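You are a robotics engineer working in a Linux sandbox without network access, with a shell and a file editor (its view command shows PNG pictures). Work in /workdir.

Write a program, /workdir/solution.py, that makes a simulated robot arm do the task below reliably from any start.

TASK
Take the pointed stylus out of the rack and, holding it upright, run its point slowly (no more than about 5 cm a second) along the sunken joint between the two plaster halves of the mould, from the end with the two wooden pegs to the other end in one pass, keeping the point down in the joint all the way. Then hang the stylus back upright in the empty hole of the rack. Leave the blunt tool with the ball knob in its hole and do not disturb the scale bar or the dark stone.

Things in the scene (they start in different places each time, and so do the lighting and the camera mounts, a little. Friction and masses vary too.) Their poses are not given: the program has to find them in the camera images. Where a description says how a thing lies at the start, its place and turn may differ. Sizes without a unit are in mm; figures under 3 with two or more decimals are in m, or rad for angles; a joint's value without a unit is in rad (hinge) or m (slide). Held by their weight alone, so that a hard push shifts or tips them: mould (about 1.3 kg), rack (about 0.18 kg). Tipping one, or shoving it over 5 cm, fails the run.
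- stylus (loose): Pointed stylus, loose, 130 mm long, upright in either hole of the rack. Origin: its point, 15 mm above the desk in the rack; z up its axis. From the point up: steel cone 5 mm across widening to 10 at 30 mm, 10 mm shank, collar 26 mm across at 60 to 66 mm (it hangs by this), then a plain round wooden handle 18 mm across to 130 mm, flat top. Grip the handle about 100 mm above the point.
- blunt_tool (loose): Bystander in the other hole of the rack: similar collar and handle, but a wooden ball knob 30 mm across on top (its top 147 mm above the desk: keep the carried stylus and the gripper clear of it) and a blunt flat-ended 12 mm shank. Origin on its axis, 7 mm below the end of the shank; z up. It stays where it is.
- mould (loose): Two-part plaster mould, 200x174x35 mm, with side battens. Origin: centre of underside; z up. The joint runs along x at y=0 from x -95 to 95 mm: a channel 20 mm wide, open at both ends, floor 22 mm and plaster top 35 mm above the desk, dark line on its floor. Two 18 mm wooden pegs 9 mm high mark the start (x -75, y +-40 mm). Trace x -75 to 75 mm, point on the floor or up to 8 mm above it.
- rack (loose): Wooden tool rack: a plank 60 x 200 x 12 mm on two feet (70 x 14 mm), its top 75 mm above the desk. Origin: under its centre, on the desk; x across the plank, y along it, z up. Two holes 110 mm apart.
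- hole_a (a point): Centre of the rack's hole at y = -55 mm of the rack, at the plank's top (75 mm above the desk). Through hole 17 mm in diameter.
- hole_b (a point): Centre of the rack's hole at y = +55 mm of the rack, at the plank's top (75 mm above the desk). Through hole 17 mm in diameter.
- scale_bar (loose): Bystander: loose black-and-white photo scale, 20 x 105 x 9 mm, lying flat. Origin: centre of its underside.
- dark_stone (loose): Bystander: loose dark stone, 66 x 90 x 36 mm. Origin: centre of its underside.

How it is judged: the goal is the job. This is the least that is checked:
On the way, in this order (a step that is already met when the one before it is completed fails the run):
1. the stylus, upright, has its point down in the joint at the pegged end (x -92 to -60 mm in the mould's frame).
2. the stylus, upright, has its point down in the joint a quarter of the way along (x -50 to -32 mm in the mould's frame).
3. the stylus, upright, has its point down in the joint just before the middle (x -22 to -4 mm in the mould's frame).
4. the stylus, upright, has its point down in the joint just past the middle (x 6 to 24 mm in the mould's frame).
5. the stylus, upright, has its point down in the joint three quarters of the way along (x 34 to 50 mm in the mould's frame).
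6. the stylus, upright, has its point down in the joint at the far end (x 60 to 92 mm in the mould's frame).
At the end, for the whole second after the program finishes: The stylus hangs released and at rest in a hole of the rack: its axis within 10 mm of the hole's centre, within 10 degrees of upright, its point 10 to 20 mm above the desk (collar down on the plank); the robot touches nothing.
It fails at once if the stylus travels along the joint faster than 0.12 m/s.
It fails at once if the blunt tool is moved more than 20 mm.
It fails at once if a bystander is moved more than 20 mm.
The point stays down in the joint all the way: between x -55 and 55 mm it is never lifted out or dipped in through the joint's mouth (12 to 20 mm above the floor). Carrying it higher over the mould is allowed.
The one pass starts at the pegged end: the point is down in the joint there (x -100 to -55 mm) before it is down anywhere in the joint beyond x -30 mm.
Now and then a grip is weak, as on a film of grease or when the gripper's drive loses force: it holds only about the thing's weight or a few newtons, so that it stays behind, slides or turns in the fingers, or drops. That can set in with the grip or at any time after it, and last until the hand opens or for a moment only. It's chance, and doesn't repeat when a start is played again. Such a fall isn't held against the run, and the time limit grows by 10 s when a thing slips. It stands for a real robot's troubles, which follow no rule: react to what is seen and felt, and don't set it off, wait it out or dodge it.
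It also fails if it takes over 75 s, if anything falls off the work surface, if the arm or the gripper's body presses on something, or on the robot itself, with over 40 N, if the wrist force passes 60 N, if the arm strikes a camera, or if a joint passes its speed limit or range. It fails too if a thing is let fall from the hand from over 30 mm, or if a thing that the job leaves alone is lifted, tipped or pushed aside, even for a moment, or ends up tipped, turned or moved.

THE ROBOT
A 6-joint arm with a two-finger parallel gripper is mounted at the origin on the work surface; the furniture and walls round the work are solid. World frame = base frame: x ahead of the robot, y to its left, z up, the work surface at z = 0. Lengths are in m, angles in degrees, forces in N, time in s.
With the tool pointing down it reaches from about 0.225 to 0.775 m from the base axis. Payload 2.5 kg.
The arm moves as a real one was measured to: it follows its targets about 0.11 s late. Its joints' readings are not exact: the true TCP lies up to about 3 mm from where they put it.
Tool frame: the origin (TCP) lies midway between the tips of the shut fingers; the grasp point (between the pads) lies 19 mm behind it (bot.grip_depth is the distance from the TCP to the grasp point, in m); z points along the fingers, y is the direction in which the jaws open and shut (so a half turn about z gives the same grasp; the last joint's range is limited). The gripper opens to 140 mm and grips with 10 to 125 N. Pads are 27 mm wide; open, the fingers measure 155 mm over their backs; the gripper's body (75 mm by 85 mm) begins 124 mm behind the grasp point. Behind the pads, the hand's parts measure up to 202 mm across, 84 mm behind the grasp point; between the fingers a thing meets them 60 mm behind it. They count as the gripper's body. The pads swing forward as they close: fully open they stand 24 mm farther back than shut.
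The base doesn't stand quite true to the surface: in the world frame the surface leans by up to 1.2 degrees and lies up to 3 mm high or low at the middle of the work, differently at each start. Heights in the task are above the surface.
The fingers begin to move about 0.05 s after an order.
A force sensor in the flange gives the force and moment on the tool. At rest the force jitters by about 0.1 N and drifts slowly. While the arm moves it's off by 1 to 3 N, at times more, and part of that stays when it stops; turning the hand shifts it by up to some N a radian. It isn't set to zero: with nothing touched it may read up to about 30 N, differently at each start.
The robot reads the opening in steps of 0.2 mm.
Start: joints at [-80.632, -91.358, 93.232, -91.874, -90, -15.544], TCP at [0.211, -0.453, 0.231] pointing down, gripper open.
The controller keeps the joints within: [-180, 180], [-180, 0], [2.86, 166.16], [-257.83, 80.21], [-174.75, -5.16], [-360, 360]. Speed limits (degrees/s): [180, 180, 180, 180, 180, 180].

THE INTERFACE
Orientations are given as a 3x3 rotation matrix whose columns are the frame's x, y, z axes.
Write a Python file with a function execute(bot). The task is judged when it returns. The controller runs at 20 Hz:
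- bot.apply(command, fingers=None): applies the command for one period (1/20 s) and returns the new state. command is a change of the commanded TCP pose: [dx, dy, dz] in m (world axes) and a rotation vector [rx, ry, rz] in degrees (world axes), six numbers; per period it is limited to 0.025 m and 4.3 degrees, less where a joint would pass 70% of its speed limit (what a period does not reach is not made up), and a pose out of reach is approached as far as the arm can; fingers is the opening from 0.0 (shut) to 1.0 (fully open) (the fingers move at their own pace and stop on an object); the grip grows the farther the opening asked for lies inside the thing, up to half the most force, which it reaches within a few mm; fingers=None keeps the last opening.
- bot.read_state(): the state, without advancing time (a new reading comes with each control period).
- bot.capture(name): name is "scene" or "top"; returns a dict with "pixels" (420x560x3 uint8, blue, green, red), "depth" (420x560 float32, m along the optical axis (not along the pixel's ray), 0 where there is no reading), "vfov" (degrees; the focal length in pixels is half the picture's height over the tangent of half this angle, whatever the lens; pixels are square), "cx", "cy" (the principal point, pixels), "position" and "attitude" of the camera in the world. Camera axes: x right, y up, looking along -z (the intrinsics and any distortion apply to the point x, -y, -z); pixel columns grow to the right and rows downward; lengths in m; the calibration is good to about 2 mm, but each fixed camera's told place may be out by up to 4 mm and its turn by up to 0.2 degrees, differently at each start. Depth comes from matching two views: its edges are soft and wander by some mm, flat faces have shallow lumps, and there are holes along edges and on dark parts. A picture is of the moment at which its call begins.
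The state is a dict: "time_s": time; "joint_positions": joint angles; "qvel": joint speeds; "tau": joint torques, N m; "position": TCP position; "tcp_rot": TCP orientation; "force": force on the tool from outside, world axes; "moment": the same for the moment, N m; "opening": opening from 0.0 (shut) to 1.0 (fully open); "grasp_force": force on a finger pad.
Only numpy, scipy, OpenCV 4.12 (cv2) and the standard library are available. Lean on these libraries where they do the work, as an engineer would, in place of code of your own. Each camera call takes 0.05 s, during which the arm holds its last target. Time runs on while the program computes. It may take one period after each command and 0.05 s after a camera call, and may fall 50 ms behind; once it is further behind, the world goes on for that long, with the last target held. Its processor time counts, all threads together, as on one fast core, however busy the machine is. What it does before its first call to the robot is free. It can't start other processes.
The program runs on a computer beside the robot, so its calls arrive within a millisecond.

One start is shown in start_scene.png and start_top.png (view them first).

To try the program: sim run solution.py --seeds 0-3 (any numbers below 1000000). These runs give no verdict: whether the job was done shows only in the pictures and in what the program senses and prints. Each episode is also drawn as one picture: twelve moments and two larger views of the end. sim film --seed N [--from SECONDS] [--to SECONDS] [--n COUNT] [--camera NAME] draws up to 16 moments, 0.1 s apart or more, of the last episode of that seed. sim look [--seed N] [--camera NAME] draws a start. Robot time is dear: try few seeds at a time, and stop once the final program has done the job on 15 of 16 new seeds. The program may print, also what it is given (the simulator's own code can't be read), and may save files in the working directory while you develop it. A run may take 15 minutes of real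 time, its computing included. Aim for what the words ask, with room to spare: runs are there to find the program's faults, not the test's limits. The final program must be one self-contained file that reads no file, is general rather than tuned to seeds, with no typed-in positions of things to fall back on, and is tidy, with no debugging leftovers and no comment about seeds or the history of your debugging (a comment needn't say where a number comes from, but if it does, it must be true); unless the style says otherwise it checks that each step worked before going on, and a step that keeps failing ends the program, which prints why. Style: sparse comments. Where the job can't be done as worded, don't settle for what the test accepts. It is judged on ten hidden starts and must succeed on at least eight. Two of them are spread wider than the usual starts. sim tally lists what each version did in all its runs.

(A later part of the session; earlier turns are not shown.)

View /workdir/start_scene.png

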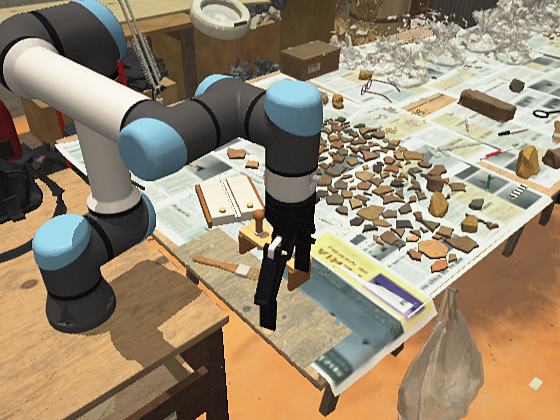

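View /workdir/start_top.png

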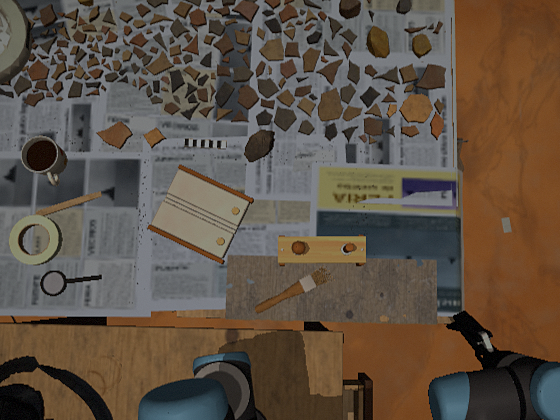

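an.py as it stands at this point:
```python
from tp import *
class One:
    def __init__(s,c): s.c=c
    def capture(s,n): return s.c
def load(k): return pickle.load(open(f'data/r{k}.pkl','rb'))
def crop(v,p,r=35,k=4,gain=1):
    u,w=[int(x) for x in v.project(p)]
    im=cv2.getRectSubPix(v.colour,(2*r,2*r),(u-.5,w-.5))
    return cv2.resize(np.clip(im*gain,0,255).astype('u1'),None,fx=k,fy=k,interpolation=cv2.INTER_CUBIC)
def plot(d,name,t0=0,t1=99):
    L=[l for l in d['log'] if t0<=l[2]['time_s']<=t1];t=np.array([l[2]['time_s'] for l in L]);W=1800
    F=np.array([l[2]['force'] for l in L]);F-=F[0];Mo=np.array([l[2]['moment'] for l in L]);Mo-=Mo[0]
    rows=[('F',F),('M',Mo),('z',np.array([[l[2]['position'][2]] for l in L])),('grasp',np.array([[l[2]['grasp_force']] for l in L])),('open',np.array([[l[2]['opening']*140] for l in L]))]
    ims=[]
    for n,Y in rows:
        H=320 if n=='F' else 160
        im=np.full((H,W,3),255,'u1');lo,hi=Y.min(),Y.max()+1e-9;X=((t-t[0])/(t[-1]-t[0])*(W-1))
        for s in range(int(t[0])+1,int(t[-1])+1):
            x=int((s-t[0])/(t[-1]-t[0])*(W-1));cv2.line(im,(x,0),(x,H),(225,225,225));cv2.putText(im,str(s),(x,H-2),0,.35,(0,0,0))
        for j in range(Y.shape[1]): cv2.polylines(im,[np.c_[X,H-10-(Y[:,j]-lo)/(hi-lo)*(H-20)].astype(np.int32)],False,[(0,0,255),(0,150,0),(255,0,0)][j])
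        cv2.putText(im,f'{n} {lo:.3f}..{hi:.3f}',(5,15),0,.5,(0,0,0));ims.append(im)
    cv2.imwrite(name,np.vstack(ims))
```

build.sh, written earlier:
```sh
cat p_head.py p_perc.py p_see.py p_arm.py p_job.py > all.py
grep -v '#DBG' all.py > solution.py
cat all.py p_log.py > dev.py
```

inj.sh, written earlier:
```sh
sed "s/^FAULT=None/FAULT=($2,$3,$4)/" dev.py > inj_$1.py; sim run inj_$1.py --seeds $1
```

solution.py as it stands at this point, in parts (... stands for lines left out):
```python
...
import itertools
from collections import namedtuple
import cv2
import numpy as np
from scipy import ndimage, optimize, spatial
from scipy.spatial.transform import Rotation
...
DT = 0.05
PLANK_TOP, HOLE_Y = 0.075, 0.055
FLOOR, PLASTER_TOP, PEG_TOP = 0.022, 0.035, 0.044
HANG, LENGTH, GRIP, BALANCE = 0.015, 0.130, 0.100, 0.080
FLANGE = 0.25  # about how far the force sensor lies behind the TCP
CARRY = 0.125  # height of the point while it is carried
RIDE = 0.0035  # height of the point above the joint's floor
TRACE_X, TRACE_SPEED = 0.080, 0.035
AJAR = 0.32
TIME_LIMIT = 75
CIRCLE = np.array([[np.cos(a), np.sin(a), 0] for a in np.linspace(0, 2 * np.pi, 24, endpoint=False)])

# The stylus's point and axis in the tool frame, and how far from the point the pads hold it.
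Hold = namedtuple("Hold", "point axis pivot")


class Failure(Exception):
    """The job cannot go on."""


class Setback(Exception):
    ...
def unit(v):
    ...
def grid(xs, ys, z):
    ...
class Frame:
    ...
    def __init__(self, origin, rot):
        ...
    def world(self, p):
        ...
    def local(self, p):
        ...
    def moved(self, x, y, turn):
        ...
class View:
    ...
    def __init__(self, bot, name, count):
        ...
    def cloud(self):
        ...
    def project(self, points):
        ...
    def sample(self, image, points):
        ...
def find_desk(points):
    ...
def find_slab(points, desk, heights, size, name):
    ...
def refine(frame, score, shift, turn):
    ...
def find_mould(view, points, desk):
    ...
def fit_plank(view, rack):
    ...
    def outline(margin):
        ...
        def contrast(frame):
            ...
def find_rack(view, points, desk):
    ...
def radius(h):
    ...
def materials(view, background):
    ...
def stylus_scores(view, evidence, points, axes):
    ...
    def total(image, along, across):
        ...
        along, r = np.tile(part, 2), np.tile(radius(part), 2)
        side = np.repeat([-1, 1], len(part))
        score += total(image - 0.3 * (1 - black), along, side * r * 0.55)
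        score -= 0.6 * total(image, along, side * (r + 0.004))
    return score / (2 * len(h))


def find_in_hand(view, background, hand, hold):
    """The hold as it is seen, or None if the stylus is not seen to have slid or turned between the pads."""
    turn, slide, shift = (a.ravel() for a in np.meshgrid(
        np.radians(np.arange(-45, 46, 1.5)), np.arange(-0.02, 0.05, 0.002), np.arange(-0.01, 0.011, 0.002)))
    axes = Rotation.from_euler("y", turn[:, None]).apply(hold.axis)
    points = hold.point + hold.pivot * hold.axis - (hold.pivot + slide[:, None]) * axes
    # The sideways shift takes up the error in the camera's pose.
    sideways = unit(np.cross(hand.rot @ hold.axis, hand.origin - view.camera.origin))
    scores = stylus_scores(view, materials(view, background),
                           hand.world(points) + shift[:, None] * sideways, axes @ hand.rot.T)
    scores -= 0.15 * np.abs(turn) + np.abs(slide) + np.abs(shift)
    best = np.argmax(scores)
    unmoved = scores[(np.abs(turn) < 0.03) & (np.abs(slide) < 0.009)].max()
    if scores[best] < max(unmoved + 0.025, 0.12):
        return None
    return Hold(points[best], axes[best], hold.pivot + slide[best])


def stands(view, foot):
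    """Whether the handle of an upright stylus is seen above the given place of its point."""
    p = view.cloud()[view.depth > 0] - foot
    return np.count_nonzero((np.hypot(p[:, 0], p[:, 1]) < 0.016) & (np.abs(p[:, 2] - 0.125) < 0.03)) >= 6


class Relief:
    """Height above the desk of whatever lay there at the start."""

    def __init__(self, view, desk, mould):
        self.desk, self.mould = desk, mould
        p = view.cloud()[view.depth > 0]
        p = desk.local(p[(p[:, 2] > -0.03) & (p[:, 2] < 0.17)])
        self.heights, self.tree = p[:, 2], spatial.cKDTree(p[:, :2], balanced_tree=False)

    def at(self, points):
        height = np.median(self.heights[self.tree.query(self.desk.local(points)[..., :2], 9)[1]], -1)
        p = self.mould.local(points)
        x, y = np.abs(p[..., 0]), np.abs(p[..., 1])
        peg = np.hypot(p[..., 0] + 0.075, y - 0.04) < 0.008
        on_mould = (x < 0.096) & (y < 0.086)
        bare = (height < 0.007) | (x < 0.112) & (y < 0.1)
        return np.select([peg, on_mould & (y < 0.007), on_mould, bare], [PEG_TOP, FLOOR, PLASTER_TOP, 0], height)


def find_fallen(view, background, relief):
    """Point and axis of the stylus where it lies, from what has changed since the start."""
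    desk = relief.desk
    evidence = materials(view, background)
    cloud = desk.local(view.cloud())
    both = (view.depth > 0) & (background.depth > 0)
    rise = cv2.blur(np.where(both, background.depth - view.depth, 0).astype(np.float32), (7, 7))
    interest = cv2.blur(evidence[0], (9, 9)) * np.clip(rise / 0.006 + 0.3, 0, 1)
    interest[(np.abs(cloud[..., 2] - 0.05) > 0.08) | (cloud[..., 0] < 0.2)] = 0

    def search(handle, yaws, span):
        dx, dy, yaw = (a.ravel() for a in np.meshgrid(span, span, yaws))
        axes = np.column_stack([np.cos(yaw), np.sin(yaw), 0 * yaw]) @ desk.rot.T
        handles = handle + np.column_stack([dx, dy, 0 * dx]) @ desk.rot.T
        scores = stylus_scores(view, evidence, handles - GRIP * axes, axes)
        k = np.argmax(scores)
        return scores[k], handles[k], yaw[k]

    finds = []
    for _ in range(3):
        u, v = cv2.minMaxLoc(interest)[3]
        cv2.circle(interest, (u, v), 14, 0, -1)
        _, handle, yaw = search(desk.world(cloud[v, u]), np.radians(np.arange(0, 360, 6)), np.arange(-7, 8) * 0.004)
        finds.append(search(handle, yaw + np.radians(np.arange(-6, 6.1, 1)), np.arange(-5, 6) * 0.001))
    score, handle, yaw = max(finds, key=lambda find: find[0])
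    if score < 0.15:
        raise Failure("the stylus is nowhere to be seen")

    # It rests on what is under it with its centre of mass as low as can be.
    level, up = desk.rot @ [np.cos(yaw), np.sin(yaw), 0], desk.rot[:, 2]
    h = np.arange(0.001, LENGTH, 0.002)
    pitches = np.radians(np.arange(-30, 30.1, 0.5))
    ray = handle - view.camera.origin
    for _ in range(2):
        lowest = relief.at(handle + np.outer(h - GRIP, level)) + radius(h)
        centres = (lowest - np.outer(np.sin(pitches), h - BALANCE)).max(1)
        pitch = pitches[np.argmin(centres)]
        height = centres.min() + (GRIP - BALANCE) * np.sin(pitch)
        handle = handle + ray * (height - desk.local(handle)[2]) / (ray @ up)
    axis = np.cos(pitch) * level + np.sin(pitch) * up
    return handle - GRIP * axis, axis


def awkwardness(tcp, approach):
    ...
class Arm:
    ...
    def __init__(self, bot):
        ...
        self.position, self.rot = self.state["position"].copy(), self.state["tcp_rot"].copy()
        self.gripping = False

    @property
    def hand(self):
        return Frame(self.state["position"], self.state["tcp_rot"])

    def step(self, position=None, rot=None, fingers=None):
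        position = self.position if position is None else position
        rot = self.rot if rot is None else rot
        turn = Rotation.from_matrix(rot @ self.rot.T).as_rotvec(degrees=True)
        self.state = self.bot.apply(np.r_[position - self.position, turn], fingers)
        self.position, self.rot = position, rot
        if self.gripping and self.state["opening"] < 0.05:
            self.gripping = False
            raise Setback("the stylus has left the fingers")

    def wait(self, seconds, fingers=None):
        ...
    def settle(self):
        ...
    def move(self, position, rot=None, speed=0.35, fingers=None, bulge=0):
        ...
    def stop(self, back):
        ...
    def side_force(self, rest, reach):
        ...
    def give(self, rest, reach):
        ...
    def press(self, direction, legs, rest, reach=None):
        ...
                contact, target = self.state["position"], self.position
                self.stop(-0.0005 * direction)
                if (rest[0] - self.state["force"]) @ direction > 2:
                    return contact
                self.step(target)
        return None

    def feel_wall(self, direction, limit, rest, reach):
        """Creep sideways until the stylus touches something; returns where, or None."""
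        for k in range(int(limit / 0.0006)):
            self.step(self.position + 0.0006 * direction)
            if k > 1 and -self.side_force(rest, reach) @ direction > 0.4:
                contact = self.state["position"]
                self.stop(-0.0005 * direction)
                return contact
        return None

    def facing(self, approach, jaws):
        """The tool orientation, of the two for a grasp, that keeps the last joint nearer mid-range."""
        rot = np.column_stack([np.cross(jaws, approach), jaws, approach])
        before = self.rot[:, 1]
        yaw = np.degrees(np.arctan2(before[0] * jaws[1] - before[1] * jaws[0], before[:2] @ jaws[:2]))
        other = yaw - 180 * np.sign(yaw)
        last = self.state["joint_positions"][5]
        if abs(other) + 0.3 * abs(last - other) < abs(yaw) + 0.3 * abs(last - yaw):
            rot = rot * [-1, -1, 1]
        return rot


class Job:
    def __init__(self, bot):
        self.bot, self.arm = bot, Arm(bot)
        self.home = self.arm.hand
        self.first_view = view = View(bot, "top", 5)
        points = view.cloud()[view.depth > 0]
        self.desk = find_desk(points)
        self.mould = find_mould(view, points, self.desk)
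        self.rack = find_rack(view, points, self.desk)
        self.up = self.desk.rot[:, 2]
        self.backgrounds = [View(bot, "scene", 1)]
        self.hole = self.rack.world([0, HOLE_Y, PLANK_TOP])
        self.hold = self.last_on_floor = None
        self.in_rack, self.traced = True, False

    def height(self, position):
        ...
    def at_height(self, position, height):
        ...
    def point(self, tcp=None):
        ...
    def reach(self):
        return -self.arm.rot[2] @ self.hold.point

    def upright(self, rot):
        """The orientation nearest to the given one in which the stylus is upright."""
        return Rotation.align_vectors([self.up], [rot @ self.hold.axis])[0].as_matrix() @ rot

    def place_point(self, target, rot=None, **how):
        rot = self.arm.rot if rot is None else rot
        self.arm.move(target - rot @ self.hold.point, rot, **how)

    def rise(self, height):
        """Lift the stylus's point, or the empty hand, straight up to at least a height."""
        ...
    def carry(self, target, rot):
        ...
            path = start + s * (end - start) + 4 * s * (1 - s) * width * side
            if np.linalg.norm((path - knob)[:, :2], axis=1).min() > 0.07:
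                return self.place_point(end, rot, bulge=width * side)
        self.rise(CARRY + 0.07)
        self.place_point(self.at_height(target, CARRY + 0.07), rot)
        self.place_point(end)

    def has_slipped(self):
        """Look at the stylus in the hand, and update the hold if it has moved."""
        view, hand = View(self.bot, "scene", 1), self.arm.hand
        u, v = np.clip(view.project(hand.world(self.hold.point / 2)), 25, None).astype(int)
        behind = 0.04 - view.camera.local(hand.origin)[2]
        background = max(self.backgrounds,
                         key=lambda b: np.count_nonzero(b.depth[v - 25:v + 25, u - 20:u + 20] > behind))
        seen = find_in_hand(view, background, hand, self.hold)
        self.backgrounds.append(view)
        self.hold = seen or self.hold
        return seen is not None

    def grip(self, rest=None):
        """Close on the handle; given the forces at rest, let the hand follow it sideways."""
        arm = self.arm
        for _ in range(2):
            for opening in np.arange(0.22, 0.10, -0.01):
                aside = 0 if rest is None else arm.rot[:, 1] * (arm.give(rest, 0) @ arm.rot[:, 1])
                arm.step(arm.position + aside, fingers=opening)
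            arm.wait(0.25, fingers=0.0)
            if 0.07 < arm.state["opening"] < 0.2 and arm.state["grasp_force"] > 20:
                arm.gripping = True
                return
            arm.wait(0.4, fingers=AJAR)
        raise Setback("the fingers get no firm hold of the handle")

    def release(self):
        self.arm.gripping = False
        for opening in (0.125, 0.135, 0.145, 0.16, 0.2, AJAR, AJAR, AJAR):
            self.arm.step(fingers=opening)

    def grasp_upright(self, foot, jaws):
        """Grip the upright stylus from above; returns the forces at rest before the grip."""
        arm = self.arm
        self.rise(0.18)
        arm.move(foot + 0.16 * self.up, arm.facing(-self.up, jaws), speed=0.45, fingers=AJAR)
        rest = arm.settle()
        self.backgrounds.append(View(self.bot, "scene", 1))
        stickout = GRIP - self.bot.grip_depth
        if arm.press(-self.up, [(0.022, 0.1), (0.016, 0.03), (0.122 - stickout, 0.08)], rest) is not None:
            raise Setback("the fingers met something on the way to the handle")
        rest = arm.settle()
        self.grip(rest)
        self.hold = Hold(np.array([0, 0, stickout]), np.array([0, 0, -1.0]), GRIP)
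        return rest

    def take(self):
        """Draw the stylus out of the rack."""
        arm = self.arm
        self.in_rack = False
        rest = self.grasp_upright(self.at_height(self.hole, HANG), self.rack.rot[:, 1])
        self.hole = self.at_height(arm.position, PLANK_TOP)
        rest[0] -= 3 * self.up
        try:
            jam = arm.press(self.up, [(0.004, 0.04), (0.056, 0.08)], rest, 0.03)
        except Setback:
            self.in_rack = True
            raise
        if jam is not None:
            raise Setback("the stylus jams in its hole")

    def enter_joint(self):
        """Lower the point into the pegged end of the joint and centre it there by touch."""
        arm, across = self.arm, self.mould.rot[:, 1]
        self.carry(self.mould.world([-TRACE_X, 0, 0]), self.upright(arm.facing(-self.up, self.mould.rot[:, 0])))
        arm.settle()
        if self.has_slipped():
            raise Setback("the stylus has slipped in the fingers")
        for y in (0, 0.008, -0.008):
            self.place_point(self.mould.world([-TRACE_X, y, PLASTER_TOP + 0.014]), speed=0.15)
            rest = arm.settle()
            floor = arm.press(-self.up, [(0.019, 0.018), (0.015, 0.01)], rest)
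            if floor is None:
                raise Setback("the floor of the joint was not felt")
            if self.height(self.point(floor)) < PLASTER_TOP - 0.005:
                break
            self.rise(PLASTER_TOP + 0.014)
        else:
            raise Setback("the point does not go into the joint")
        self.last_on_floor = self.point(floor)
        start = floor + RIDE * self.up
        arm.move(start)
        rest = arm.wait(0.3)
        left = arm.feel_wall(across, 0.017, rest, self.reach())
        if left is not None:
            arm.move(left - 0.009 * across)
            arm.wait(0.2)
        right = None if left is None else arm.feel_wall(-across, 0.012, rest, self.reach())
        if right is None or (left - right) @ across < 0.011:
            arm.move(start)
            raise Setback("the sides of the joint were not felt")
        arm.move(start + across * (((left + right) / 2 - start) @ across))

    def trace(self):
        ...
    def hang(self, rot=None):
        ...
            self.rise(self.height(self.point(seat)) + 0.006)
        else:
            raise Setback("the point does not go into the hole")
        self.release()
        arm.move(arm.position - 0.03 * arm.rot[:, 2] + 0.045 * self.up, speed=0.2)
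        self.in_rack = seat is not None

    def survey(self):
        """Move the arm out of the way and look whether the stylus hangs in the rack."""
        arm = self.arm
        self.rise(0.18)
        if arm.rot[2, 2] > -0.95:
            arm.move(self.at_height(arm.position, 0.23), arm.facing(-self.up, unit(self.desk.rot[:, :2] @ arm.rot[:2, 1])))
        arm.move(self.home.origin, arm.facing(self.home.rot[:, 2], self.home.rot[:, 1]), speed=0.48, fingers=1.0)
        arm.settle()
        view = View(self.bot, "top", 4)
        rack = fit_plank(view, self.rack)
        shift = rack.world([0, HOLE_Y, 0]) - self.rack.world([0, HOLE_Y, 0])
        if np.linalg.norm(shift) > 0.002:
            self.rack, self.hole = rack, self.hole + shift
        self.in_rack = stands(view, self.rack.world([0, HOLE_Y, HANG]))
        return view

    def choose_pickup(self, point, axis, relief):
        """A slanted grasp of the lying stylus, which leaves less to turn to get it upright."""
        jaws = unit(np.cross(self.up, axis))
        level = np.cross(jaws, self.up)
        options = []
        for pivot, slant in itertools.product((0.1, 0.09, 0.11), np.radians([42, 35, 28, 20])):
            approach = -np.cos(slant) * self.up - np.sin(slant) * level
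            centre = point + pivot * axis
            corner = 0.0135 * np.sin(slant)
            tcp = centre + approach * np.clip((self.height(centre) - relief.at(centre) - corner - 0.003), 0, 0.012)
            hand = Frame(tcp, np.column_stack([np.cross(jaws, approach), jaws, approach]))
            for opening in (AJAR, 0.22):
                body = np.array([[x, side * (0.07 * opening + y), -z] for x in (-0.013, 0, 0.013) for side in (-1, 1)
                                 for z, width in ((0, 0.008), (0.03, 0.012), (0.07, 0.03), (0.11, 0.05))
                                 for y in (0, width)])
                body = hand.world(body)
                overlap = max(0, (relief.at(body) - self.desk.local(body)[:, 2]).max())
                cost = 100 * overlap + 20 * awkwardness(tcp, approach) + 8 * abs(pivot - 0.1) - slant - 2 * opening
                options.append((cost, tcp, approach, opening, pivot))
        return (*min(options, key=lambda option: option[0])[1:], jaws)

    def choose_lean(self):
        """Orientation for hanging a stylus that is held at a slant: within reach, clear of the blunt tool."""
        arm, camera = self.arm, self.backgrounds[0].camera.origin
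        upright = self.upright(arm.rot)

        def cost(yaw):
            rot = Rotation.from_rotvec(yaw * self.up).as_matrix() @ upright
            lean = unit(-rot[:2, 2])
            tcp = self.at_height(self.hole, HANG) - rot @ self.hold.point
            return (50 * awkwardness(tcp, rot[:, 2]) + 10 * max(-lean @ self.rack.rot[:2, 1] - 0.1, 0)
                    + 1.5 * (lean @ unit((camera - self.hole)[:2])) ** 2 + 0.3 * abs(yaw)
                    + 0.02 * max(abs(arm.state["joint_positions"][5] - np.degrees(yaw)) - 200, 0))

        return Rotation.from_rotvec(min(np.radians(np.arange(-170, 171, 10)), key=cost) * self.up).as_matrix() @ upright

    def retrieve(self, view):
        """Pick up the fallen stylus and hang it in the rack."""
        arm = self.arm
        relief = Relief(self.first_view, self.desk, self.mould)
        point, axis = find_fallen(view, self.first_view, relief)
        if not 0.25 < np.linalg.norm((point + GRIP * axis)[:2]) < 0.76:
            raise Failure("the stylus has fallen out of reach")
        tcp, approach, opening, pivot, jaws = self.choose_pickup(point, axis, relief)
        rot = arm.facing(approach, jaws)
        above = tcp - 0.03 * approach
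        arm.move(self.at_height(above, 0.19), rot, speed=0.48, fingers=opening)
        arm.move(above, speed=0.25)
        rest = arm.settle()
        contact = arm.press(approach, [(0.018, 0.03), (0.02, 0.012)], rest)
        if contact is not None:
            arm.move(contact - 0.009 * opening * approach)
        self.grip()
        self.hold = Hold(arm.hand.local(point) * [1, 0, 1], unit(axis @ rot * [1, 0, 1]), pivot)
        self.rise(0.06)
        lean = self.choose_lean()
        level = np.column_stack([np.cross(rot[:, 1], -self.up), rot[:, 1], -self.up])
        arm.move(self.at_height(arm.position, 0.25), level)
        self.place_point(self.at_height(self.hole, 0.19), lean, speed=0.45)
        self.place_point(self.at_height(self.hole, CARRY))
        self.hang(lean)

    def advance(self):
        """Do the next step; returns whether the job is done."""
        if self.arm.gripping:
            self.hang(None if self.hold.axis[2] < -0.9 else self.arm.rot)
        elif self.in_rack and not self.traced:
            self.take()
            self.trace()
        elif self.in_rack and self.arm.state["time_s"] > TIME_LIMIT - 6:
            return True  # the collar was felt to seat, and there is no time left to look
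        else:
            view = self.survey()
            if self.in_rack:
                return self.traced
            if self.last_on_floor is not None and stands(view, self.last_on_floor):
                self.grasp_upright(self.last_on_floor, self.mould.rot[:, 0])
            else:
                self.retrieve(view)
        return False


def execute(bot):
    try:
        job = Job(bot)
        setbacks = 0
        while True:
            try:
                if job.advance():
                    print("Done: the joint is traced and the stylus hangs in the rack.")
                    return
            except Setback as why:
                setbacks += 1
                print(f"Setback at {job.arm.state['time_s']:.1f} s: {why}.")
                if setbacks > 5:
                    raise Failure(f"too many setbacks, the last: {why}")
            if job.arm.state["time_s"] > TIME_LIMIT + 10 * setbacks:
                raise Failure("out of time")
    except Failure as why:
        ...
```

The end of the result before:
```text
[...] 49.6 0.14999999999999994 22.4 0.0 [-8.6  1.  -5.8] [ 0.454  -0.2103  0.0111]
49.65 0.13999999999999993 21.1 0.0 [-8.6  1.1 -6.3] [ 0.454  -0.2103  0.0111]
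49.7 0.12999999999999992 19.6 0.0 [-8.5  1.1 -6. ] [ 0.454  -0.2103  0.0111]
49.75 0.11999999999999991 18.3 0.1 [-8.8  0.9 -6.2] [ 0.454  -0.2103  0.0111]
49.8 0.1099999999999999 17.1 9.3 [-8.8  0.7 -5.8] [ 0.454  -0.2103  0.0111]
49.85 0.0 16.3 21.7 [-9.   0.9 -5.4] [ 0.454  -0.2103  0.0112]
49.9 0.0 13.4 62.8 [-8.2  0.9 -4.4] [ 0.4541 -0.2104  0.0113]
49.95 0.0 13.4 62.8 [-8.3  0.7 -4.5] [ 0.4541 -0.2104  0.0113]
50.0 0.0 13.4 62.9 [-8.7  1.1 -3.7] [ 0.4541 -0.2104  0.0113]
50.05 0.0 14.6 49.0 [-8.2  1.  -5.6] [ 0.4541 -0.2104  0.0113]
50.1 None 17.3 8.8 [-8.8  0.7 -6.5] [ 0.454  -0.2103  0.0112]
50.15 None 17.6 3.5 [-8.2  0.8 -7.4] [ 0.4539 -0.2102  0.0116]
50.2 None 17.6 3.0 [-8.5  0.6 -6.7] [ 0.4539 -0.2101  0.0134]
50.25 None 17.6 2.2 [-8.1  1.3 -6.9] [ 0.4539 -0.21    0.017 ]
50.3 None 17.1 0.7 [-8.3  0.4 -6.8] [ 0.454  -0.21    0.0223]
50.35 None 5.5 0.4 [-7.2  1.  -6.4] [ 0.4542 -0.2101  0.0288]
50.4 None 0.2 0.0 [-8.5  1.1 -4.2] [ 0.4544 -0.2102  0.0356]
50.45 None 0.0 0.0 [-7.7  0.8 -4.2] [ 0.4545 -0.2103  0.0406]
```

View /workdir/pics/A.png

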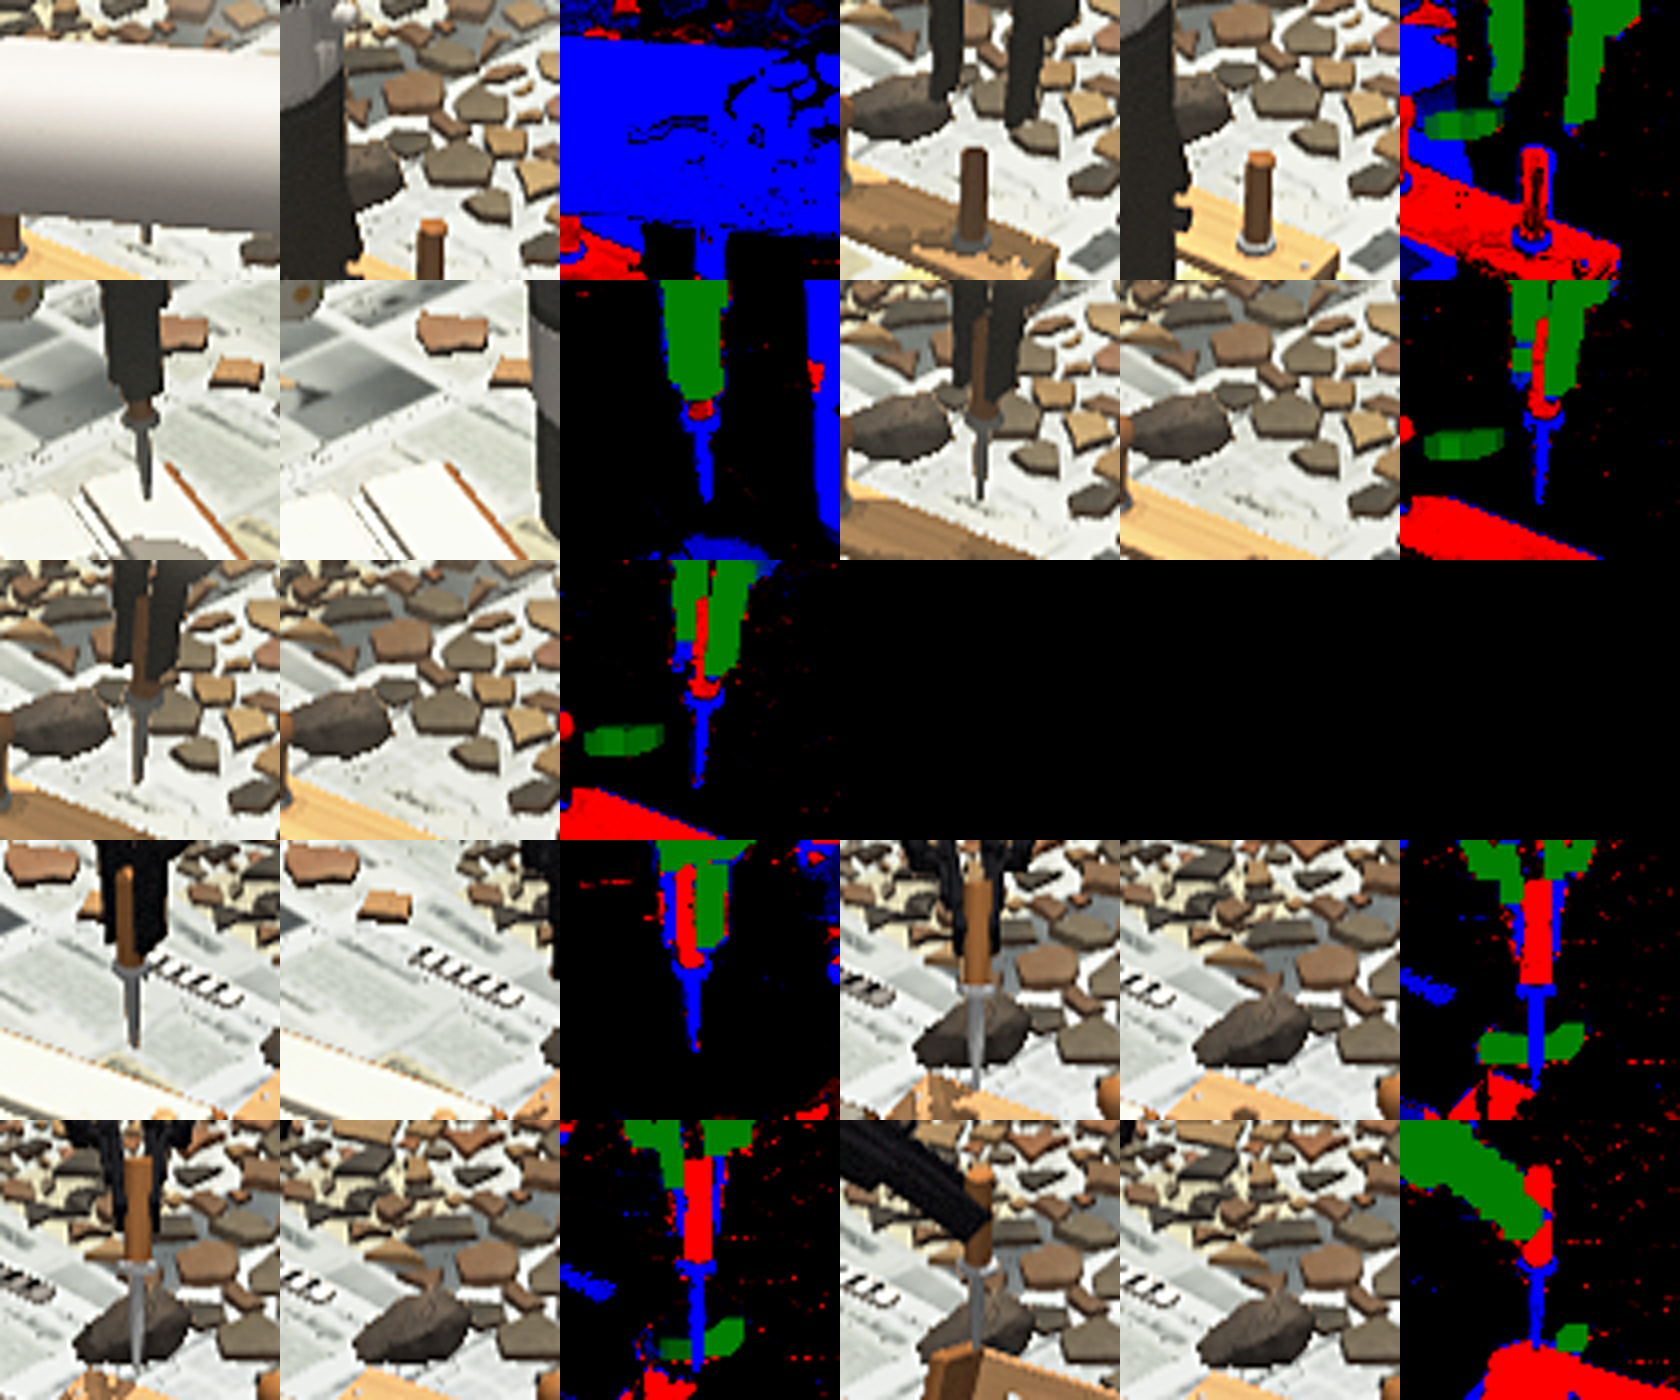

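```bash
cd /workdir; sim film --seed 9 --from 60 --to 63 --n 8; cat > a7.py <<'E'
from an import *
exec(open('p_see.py').read().replace('#DBG',''))
def align(view,mould):
    shifts=[]
    for y in (-0.04,0.04):
        peg=mould.world([-0.075,y,(PEG_TOP+PLASTER_TOP)/2]);u,v=view.project(peg)
        patch=cv2.getRectSubPix(view.colour,(17,17),(u,v));patch=np.log(patch+8)
        warmth=patch[...,2]-patch[...,0];w=np.clip((warmth-np.median(warmth)-.15)/.3,0,1)
        shifts.append(np.r_[np.array(ndimage.center_of_mass(w))[::-1]-8,w.sum(),view.depth[int(v),int(u)]+view.camera.local(peg)[2]])
    return np.array(shifts)
for f in sorted(glob.glob('data/r???????.pkl')):
    d=pickle.load(open(f,'rb'));m=Frame(*d['keep']['m']);S=[s for s in d['shots'] if s[0]=='scene'];print(f)
    V=[View(One(c),n,1) for n,st,c in S]
    for v in V[:2]: print(align(v,m).round(2).tolist())
    sh=align(V[1],m)[:,:2].mean(0)
    for i in range(2,len(S)):
        st=S[i][1];v=View(One(S[i][2]),0,1);v.cx+=sh[0];v.cy+=sh[1];hand=Frame(st['position'],st['tcp_rot']);p=st['position']-[0,0,.03]
        if st['opening']>.2 or st['tcp_rot'][2,2]>-.9: continue
        u,w=np.clip(v.project(p),25,None).astype(int);behind=.04-v.camera.local(hand.origin)[2]
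        bg=max(V[:i],key=lambda b:np.count_nonzero(b.depth[w-25:w+25,u-20:u+20]>behind))
        find_in_hand(v,bg,hand,Hold(np.array([0,0,.0812]),np.array([0,0,-1.]),.1))
E
python3 a7.py
```

View /workdir/pics/part_0_9.png

```text
picture: /workdir/pics/part_1_9.png
data/r1799341.pkl
[[0.85, -1.88, 29.95, -0.0], [-0.56, -0.16, 24.55, -0.0]]
[[1.28, -2.09, 32.92, 0.0], [-0.56, -0.25, 25.31, 0.0]]
  hand [ 0.31  0.29  3.   12.    6.  ]
  hand [ 0.4  0.4  1.5 10.   4. ]
data/r1799747.pkl
[[0.86, -1.1, 29.07, -0.0], [-0.08, 0.16, 28.83, -0.0]]
[[0.87, -1.18, 28.69, -0.0], [-0.26, -0.16, 27.02, 0.0]]
  hand [ 0.18  0.18 -1.5   4.    0.  ]
  hand [ 0.23  0.2   3.   -0.    4.  ]
data/r1799813.pkl
[[-0.51, -1.25, 16.65, -0.01], [-0.5, -1.23, 19.75, -0.01]]
[[1.0, -2.6, 21.38, 0.0], [-0.51, -1.35, 19.76, -0.01]]
  hand [0.24 0.24 1.5  6.   4.  ]
  hand [0.35 0.35 1.5  6.   4.  ]
data/r1800364.pkl
[[-0.04, -0.57, 24.02, 0.01], [-0.55, 0.22, 22.75, -0.0]]
[[-0.04, -0.6, 23.73, 0.0], [-0.57, 0.13, 22.17, -0.0]]
  hand [ 0.27  0.27  0.    6.   -2.  ]
  hand [ 0.17  0.17  0.    2.   -2.  ]
data/r1813847.pkl
[[1.89, -0.65, 37.95, 0.03], [-0.4, 2.17, 26.12, 0.02]]
[[1.89, -0.63, 37.59, 0.03], [-0.41, 2.17, 26.18, 0.01]]
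data/r1820276.pkl
[[1.07, -0.61, 23.28, 0.01], [1.48, -0.48, 28.12, -0.0]]
[[1.11, -0.75, 22.87, 0.01], [1.41, -0.64, 27.73, 0.01]]
  hand [0.37 0.37 1.5  2.   2.  ]
  hand [0.28 0.28 1.5  6.   2.  ]
data/r1841272.pkl
[[1.89, -0.63, 37.89, 0.03], [-0.4, 2.18, 26.13, 0.01]]
[[1.89, -0.64, 37.67, 0.02], [-0.4, 2.16, 26.02, 0.01]]
  hand [0.29 0.29 0.   8.   2.  ]
  hand [ 0.37  0.35 -1.5  10.    4.  ]
  hand [0.37 0.37 1.5  8.   2.  ]
data/r1855274.pkl
[[-2.11, 2.43, 3.15, -0.68], [-2.44, -0.22, 28.59, -0.01]]
[[-2.25, -0.97, 30.21, -0.01], [-2.43, -0.29, 29.01, -0.01]]
  hand [0.43 0.43 1.5  4.   2.  ]
```

```text
The path /workdir/pics/part_0_9.png does not exist. Please provide a valid path.
```

View /workdir/pics/part_1_9.png

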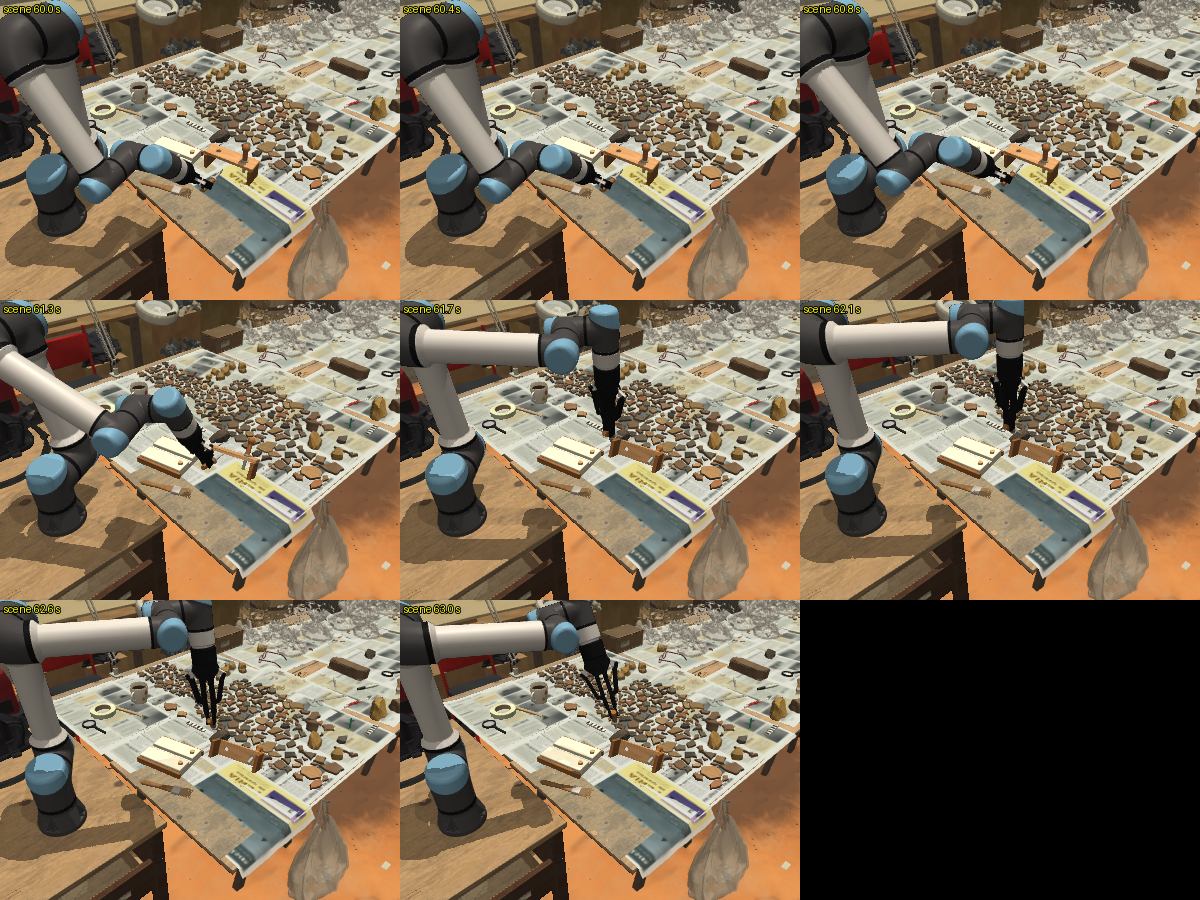

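```bash
cd /workdir; cat > ed.py <<'E'
def sub(f,*pairs):
    s=open(f).read()
    for a,b in pairs:
        assert a in s,(f,a)
        s=s.replace(a,b)
    open(f,'w').write(s)
def between(f,a,b,new):
    s=open(f).read();i=s.index(a);j=s.index(b,i) if b else len(s);open(f,'w').write(s[:i]+new+s[j:])
E
python3 - <<'E'
from ed import *
sub('p_see.py',('''def find_in_hand(view, background, hand, hold):
    """The hold as it is seen, or None if the stylus is not seen to have slid or turned between the pads."""
''','''def find_in_hand(view, background, hand, hold, trusted):
    """The hold as it is seen, or None if the picture gives no reason to change it."""
'''))
between('p_see.py','    best = np.argmax(scores)\n    unmoved','def stands','''    best = np.argmax(scores)
    print('  hand',np.round([scores[best],np.degrees(turn[best]),slide[best]*1e3,shift[best]*1e3],2)) #DBG
    if scores[best] < 0.12:
        return None
    if trusted and scores[best] < scores[np.abs(turn) < 0.06].max() + 0.025:
        best = np.argmax(np.where(np.abs(turn) < 0.01, scores, -np.inf))
        if abs(slide[best]) < 0.015:
            return None
    return Hold(points[best], axes[best], hold.pivot + slide[best])


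''')
between('p_see.py','class Relief','def find_fallen','''class Relief:
    """Heights above the desk of what lay there at the start."""

    def __init__(self, view, desk, mould):
        self.desk, self.mould = desk, mould
        p = view.cloud()[view.depth > 0]
        p = desk.local(p[(p[:, 2] > -0.03) & (p[:, 2] < 0.17)])
        self.heights, self.tree = p[:, 2], spatial.cKDTree(p[:, :2], balanced_tree=False)

    def ground(self, points):
        """The desk and the mould, whose shapes are known."""
        p = self.mould.local(points)
        x, y = np.abs(p[..., 0]), np.abs(p[..., 1])
        peg = np.hypot(p[..., 0] + 0.075, y - 0.04) < 0.008
        on_mould = (x < 0.096) & (y < 0.086)
        return np.select([peg, on_mould & (y < 0.007), on_mould], [PEG_TOP, FLOOR, PLASTER_TOP], 0)

    def everything(self, points):
        seen = np.median(self.heights[self.tree.query(self.desk.local(points)[..., :2], 9)[1]], -1)
        by_mould = (np.abs(self.mould.local(points)[..., :2]) < [0.112, 0.1]).all(-1)
        return np.where(by_mould | (seen < 0.007), self.ground(points), seen)


''')
sub('p_see.py',("""    ray = handle - view.camera.origin
""","""    ray = handle - view.camera.origin
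    shelf = PLANK_TOP * (desk.local(handle)[2] > PLANK_TOP)
"""),("relief.at(handle + np.outer(h - GRIP, level)) + radius(h)","np.maximum(relief.ground(handle + np.outer(h - GRIP, level)), shelf) + radius(h)"))
sub('p_arm.py',("    def step(self, position=None","""    @property
    def firm(self):
        return self.state["grasp_force"] > 20

    def step(self, position=None"""))
between('p_arm.py','    def feel_wall','    def facing','''    def feel_wall(self, direction, limit, rest, reach):
        """Creep sideways until the stylus touches something; returns where, or None."""
        for k in range(int(limit / 0.0006)):
            self.step(self.position + 0.0006 * direction)
            if k > 1 and -self.side_force(rest, reach) @ direction > 0.4:
                contact = self.state["position"]
                self.stop(-0.0005 * direction)
                return contact
        return None

    def centre(self, across, play, reach):
        """Go midway between two walls that leave about the given play; returns whether both were felt."""
        start, rest = self.position, self.wait(0.3)
        left = self.feel_wall(across, play + 0.003, rest, reach)
        if left is not None:
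            self.move(left - 0.6 * play * across)
            self.wait(0.2)
            right = self.feel_wall(-across, 0.8 * play + 0.002, rest, reach)
            if right is not None:
                print('  walls',round((left-start)@across,4),round((right-start)@across,4)) #DBG
                self.move(start + across * (((left + right) / 2 - start) @ across))
                return True
        self.move(start)
        return False

''')
sub('p_job.py',("def has_slipped(self):","def has_slipped(self, trusted=True):"),("hand, self.hold)\n        self.backgrounds","hand, self.hold, trusted)\n        self.backgrounds"),
('arm.state["grasp_force"] > 20:','arm.firm:'),
("""    def release(self):
        self.arm.gripping = False
        for opening in (0.125, 0.135, 0.145, 0.16, 0.2, AJAR, AJAR, AJAR):""","""    def release(self, width=AJAR):
        self.arm.gripping = False
        for opening in (0.125, 0.135, 0.145, 0.16, 0.2, width, width, width):"""),
("""        stickout = GRIP - self.bot.grip_depth
        if arm.press(-self.up, [(0.022, 0.1), (0.016, 0.03), (0.122 - stickout, 0.08)], rest)""","""        if arm.press(-self.up, [(0.022, 0.1), (0.016, 0.03), (0.122 - self.stickout, 0.08)], rest)"""),
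("np.array([0, 0, stickout])","np.array([0, 0, self.stickout])"),
("        self.hold = self.last_on_floor = None\n","        self.stickout = GRIP - bot.grip_depth\n        self.hold = self.last_on_floor = None\n"),
)
between('p_job.py','        rest[0] -= 3 * self.up','    def survey','''        allowing_for_weight = rest - [3 * self.up, np.zeros(3)]
        try:
            jam = arm.press(self.up, [(0.004, 0.04), (0.051, 0.08)], allowing_for_weight, 0.03)
            if jam is not None or not arm.firm:
                arm.press(-self.up, [(0.058, 0.02)], rest, 0.03)
                self.release()
                raise Setback("the grip is weak" if jam is None else "the stylus jams in its hole")
        except Setback:
            self.in_rack = True
            raise

    def regrip(self):
        """Take a fresh hold of the stylus while it stands on the floor of the joint."""
        arm = self.arm
        self.release(0.22)
        arm.move(self.last_on_floor + self.stickout * self.up)
        self.grip()
        self.hold = Hold(np.array([0, 0, self.stickout]), np.array([0, 0, -1.0]), GRIP)

    def enter_joint(self):
        """Lower the point into the pegged end of the joint and centre it there by touch."""
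        arm = self.arm
        self.carry(self.mould.world([-TRACE_X, 0, 0]), self.upright(arm.facing(-self.up, self.mould.rot[:, 0])))
        arm.settle()
        if self.has_slipped():
            raise Setback("the stylus has slipped in the fingers")
        for y in (0, 0.008, -0.008):
            self.last_on_floor = self.mould.world([-TRACE_X, y, FLOOR])
            self.place_point(self.last_on_floor + 0.03 * self.up, speed=0.15)
            floor = arm.press(-self.up, [(0.022, 0.018), (0.015, 0.01)], arm.settle())
            if floor is None or not arm.firm:
                print("The grip gives way at the start of the joint: gripping anew.")
                self.regrip()
                self.rise(FLOOR + 0.004)
                floor = arm.press(-self.up, [(0.012, 0.01)], arm.settle())
            if floor is None:
                raise Setback("the floor of the joint was not felt")
            print('  floor',self.mould.local(self.point(floor)).round(4)) #DBG
            if self.height(self.point(floor)) < PLASTER_TOP - 0.005:
                break
            self.rise(FLOOR + 0.03)
        else:
            raise Setback("the point does not go into the joint")
        arm.move(floor + RIDE * self.up)
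        if not arm.centre(self.mould.rot[:, 1], 0.0145, self.reach()):
            raise Setback("the sides of the joint were not felt")

    def trace(self):
        arm, along, across = self.arm, self.mould.rot[:, 0], self.mould.rot[:, 1]
        self.enter_joint()
        rest = arm.wait(0.3)
        start = arm.position
        speeds = np.convolve(np.ones(round(2 * TRACE_X / TRACE_SPEED / DT)), np.ones(5))
        for length in speeds / speeds.sum() * 2 * TRACE_X:
            if -arm.side_force(rest, self.reach()) @ along > 4:
                arm.stop(-0.002 * along)
                raise Setback("the point is stuck in the joint")
            aside = across * (arm.give(rest, self.reach()) @ across)
            ease = 0.0002 * self.up * ((arm.state["force"] - rest[0]) @ self.up > 3)
            arm.step(arm.position + length * along + aside + ease)
            self.last_on_floor = self.point() - RIDE * self.up
        if abs((arm.position - start) @ across) > 0.012:
            raise Setback("the point did not follow the joint")

        # The floor should still be just under the point.
        end = arm.position
        floor = arm.press(-self.up, [(RIDE + 0.0045, 0.008)], arm.settle())
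        print('  end',(self.mould.local(end)-self.mould.local(start)).round(4),None if floor is None else round((end-floor)@self.up,4)) #DBG
        self.traced = True
        if floor is None or not arm.firm:
            print("The grip gives way at the end of the joint: gripping anew.")
            self.regrip()

    def bring_slanted(self):
        """Bring a stylus that is held at a slant upright over its hole."""
        arm, camera = self.arm, self.backgrounds[0].camera.origin
        arm.move(self.at_height(arm.position, 0.26), self.pointing_down(arm.rot[:, 1]))
        arm.move(self.at_height(self.hole, 0.26), self.pointing_down(self.hole - camera), speed=0.45)
        arm.settle()
        self.has_slipped(trusted=False)
        upright = self.upright(arm.rot)

        def turned(yaw):
            return Rotation.from_rotvec(yaw * self.up).as_matrix() @ upright

        def cost(yaw):
            rot = turned(yaw)
            tcp = self.at_height(self.hole, HANG) - rot @ self.hold.point
            over_knob = max(unit(rot[:2, 2]) @ self.rack.rot[:2, 1] - 0.1, 0)
            winding = max(abs(arm.state["joint_positions"][5] - np.degrees(yaw)) - 200, 0)
            return 50 * awkwardness(tcp, rot[:, 2]) + 10 * over_knob + 0.3 * abs(yaw) + 0.02 * winding

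        self.place_point(self.at_height(self.hole, 0.19), turned(min(np.radians(np.arange(-170, 171, 10)), key=cost)))
        arm.settle()

    def hang(self):
        """Hang the stylus in its hole and let go."""
        arm = self.arm
        if self.hold.axis[2] > -0.8:
            self.bring_slanted()
        else:
            self.carry(self.hole, self.upright(self.pointing_down(self.rack.rot[:, 1])))
            arm.settle()
            if self.has_slipped():
                self.place_point(self.at_height(self.hole, CARRY), self.upright(arm.rot))
        jaws = arm.rot[:, 1]
        loose = np.cross(jaws, self.up)
        for a, b in ((0, 0), (1, 0), (-1, 0), (0, 1), (0, -1), (2, 0), (-2, 0), (1, 1), (-1, -1), (1, -1), (-1, 1)):
            self.place_point(self.hole + 0.008 * (a * loose + b * jaws) + 0.018 * self.up, speed=0.2)
            seat = arm.press(-self.up, [(0.028, 0.02), (0.025, 0.045), (0.048, 0.013)], arm.settle(), self.reach() / 2)
            height = self.height(self.point(seat))
            print('  seat',seat is not None,self.rack.local(self.point(seat)).round(4)) #DBG
            if HANG - 0.007 < height < HANG + 0.03:
                break
            if height < HANG:
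                # Either the stylus has slid up in the fingers, or its point is on the desk beside the plank.
                arm.move(arm.position + 0.002 * self.up)
                if arm.centre(jaws, 0.007, 0.02):
                    break
            self.rise(PLANK_TOP + 0.018)
        else:
            raise Setback("the point does not go into the hole")
        self.release()
        arm.move(arm.position - 0.03 * arm.rot[:, 2] + 0.045 * self.up, speed=0.2)
        self.in_rack = True

''')
sub('p_job.py',("    def place_point(",'''    def pointing_down(self, jaws):
        return self.arm.facing(-self.up, unit(jaws - (jaws @ self.up) * self.up))

    def place_point('''),
("arm.facing(-self.up, jaws), speed","self.pointing_down(jaws), speed"),
("arm.facing(-self.up, self.mould.rot[:, 0])","self.pointing_down(self.mould.rot[:, 0])"),
("arm.facing(-self.up, unit(self.desk.rot[:, :2] @ arm.rot[:2, 1]))","self.pointing_down(arm.rot[:, 1])"))
between('p_job.py','    def choose_pickup',None,'''    def choose_pickup(self, point, axis, relief):
        """A slanted grasp of the lying stylus, which leaves less to turn to get it upright."""
        jaws = unit(np.cross(self.up, axis))
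        level = np.cross(jaws, self.up)
        options = []
        for pivot, slant, opening in itertools.product((0.1, 0.09, 0.11), np.radians([42, 35, 28, 20]), (AJAR, 0.22)):
            approach = -np.cos(slant) * self.up - np.sin(slant) * level
            centre = point + pivot * axis
            room = self.height(centre) - relief.ground(centre) - 0.0135 * np.sin(slant) - 0.003
            tcp = centre + approach * np.clip(room, 0, 0.012)
            hand = Frame(tcp, np.column_stack([np.cross(jaws, approach), jaws, approach]))
            body = hand.world([[i * x, side * (0.07 * opening + j * y), -z] for x, y, z in HAND_OUTLINE
                               for i in (-1, 0, 1) for j in (0, 1) for side in (-1, 1)])
            overlap = max(0, (relief.everything(body) - self.desk.local(body)[:, 2]).max())
            cost = 100 * overlap + 20 * awkwardness(tcp, approach) + 8 * abs(pivot - 0.1) - slant - 2 * opening
            options.append((cost, overlap, hand, opening, pivot))
        _, overlap, hand, opening, pivot = min(options, key=lambda option: option[0])
        print('  overlap',overlap) #DBG
        if overlap > 0.04 or not 0.23 < np.linalg.norm(hand.origin[:2]) < 0.77:
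            raise Failure("the stylus has fallen where the hand cannot get at it")
        return hand, opening, pivot

    def pick_up(self, view):
        """Pick up the fallen stylus."""
        arm = self.arm
        relief = Relief(self.first_view, self.desk, self.mould)
        point, axis = find_fallen(view, self.first_view, relief)
        grasp, opening, pivot = self.choose_pickup(point, axis, relief)
        _, jaws, approach = grasp.rot.T
        above = grasp.world([0, 0, -0.03])
        arm.move(self.at_height(above, 0.2), arm.facing(approach, jaws), speed=0.48, fingers=opening)
        arm.settle()
        arm.move(above, speed=0.25)
        contact = arm.press(approach, [(0.018, 0.03), (0.02, 0.012)], arm.settle())
        print('  pickup',grasp.origin.round(3),approach.round(2),opening,pivot,None if contact is None else (contact-grasp.origin)@approach) #DBG
        if contact is not None:
            arm.move(contact - 0.009 * opening * approach)
        self.grip()
        self.hold = Hold(arm.hand.local(point) * [1, 0, 1], unit(axis @ arm.rot * [1, 0, 1]), pivot)

        # Lifting a stylus that reaches under the plank would tip the rack, so it is drawn out first.
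        level = np.cross(jaws, self.up)
        line = point + np.outer(np.linspace(0, pivot, 20), axis)
        if self.height(point) < PLANK_TOP - 0.012:
            for pull in np.arange(0, 0.13, 0.01):
                if (np.abs(self.rack.local(line + pull * level)[:, :2]) > [0.048, 0.118]).any(1).all():
                    arm.move(arm.position + 0.008 * self.up)
                    arm.move(arm.position + pull * level, speed=0.1)
                    break
        self.rise(self.height(point) + 0.05)

    def advance(self):
        """Do the next step; returns whether the job is done."""
        if self.arm.gripping:
            self.hang()
        elif self.in_rack and not self.traced:
            self.take()
            self.trace()
        else:
            view = self.survey()
            if self.in_rack:
                return self.traced
            print("The stylus is not in the rack: fetching it.")
            if self.last_on_floor is not None and stands(view, self.last_on_floor):
                self.grasp_upright(self.last_on_floor, self.mould.rot[:, 0])
            else:
                self.pick_up(view)
        return False


def execute(bot):
    try:
        job = Job(bot)
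        setbacks = 0
        while True:
            now = job.arm.state["time_s"]
            if job.traced and job.in_rack and not job.arm.gripping and now > TIME_LIMIT - 5:
                print("The joint is traced and the stylus was let go at the rack; no time is left to check that it hangs.")
                return
            if now > TIME_LIMIT + 10 * setbacks:
                raise Failure("out of time")
            try:
                bot.mark('advance') #DBG
                if job.advance():
                    print("Done: the joint is traced and the stylus hangs in the rack.")
                    return
            except Setback as why:
                setbacks += 1
                print(f"Setback at {job.arm.state['time_s']:.1f} s: {why}.")
                if setbacks > 5:
                    raise Failure(f"too many setbacks, the last: {why}")
    except Failure as why:
        print(f"Stopped: {why}.")
''')
sub('p_head.py',("TIME_LIMIT = 75\n","""TIME_LIMIT = 75
# The hand's half width, its thickness beyond a pad's face, and the distance behind the TCP at which they hold.
HAND_OUTLINE = ((0.013, 0.008, 0), (0.013, 0.012, 0.03), (0.016, 0.03, 0.07), (0.02, 0.05, 0.11),
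                (0.04, 0.03, 0.15), (0.04, 0.03, 0.2))
"""))
E
sh build.sh; python3 -m pyflakes solution.py 2>/dev/null; sh inj.sh 9 15.3 0.3 8;  sh inj.sh 10 3.0 0.2 8
```

```text
solution.py:659:9: local variable 'end' is assigned to but never used
seed 9: ran (24.66 s, 0.56 s of it while the program computed)
  peaks (forces smoothed over 0.04 s; joint_speed as a share of its limit): {'wrist_N': 5.56, 'joint_speed': 0.31}
  printed:
      bulk [1.7 5.5]
      grip 15.9 60.7
      gave [-0.     -0.0001 -0.06  ]
      hand [0.43 3.   4.   8.  ]
      floor [-0.08   0.     0.022]
      walls 0.0066 -0.0079
      end [0.16 0.   0.  ] 0.0032
    INJECT (15.3, 0.3, 8) 20.475 [0.466 0.047 0.205]
    Setback at 21.1 s: the stylus has left the fingers.
      rack shift [ 0.0021 -0.0071  0.    ]
      stands 0
    The stylus is not in the rack: fetching it.
      stands 0
      fallen [0.42, 0.02, -0.01] [ 0.58  -0.088  0.012] 180.0
      rests -3.5 0.010863301116280009
      overlap 0.05121023388893746
    Stopped: the stylus has fallen where the hand cannot get at it.
    saved r1885393
seed 9 drawn, picture: /workdir/pics/film_18_9.png
1 run
seed 10: ran (61.68 s, 0.48 s of it while the program computed)
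  peaks (forces smoothed over 0.04 s; joint_speed as a share of its limit): {'wrist_N': 3.05, 'joint_speed': 0.7}
  printed:
      bulk [3.8 1.8]
      grip 15.8 60.7
      gave [-0.   -0.   -0.06]
    INJECT (3.0, 0.2, 8) 8.1667 [0.43  0.13  0.216]
      hand [ 0.28  0.   10.   -2.  ]
    Setback at 8.8 s: the stylus has left the fingers.
      rack shift [-0.0001 -0.      0.    ]
      stands 0
    The stylus is not in the rack: fetching it.
      stands 0
      fallen [0.6, 0.59, -0.17] [0.337 0.244 0.026] 181.0
      rests -29.999999999999996 0.028499999999999998
      overlap 0
      resync [ 0.0012646   0.00837588 -0.00013356] 0.014575763030802958
      pickup [0.342 0.241 0.03 ] [ 0.45  0.02 -0.89] 0.32 0.1 None
      grip 13.6 63.4
      hand [ 0.44 -3.   -0.    8.  ]
      resync [ 0.02805466 -0.00040534  0.0164969 ] 0.06470055912609678
      resync [0.00607149 0.00077221 0.00212923] 0.0034443682974234758
      resync [0.00597883 0.00080393 0.0018209 ] 0.0035207947973837418
    Setback at 26.6 s: the arm does not reach its target.
      resync [0.0060516  0.00079067 0.00179489] 0.0035578537008579664
      hand [ 0.44  0.   -0.    8.  ]
      resync [ 0.02807007 -0.00035159  0.01645065] 0.06501985866510684
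      resync [0.0060679  0.00076191 0.00211799] 0.0034757316167099254
      resync [0.00599219 0.00081101 0.00180888] 0.003472362151593507
    Setback at 35.0 s: the arm does not reach its target.
      resync [0.00604434 0.00079141 0.00182327] 0.003576469880112974
      hand [ 0.44  0.   -0.    8.  ]
      resync [ 0.02807038 -0.00036085  0.01643228] 0.06507318422643417
      resync [0.00606944 0.00076567 0.00213131] 0.0034471733173465882
      resync [0.00598757 0.00080738 0.00181059] 0.0034931884464638975
    Setback at 43.5 s: the arm does not reach its target.
      resync [0.00604865 0.00079675 0.00180047] 0.00357091491536343
      hand [ 0.44  0.   -0.    8.  ]
      resync [ 0.0280601  -0.00035172  0.01645088] 0.06503207644059114
      resync [0.00607975 0.00075682 0.00212667] 0.003424533394809584
      resync [0.00598495 0.00081028 0.00180667] 0.0035092227812126816
    Setback at 51.9 s: the arm does not reach its target.
      resync [0.00605441 0.00079388 0.0018188 ] 0.0035769715719315143
      hand [ 0.44  0.   -0.    8.  ]
      resync [ 0.02806415 -0.00035412  0.01645021] 0.06506577571151376
      resync [0.00607099 0.0007656  0.00212469] 0.0034520143979597973
      resync [0.00598581 0.00080082 0.00180881] 0.003507017191698903
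    Setback at 60.4 s: the arm does not reach its target.
    Stopped: too many setbacks, the last: the arm does not reach its target.
    saved r1897831
seed 10 drawn, picture: /workdir/pics/film_19_10.png
1 run
```

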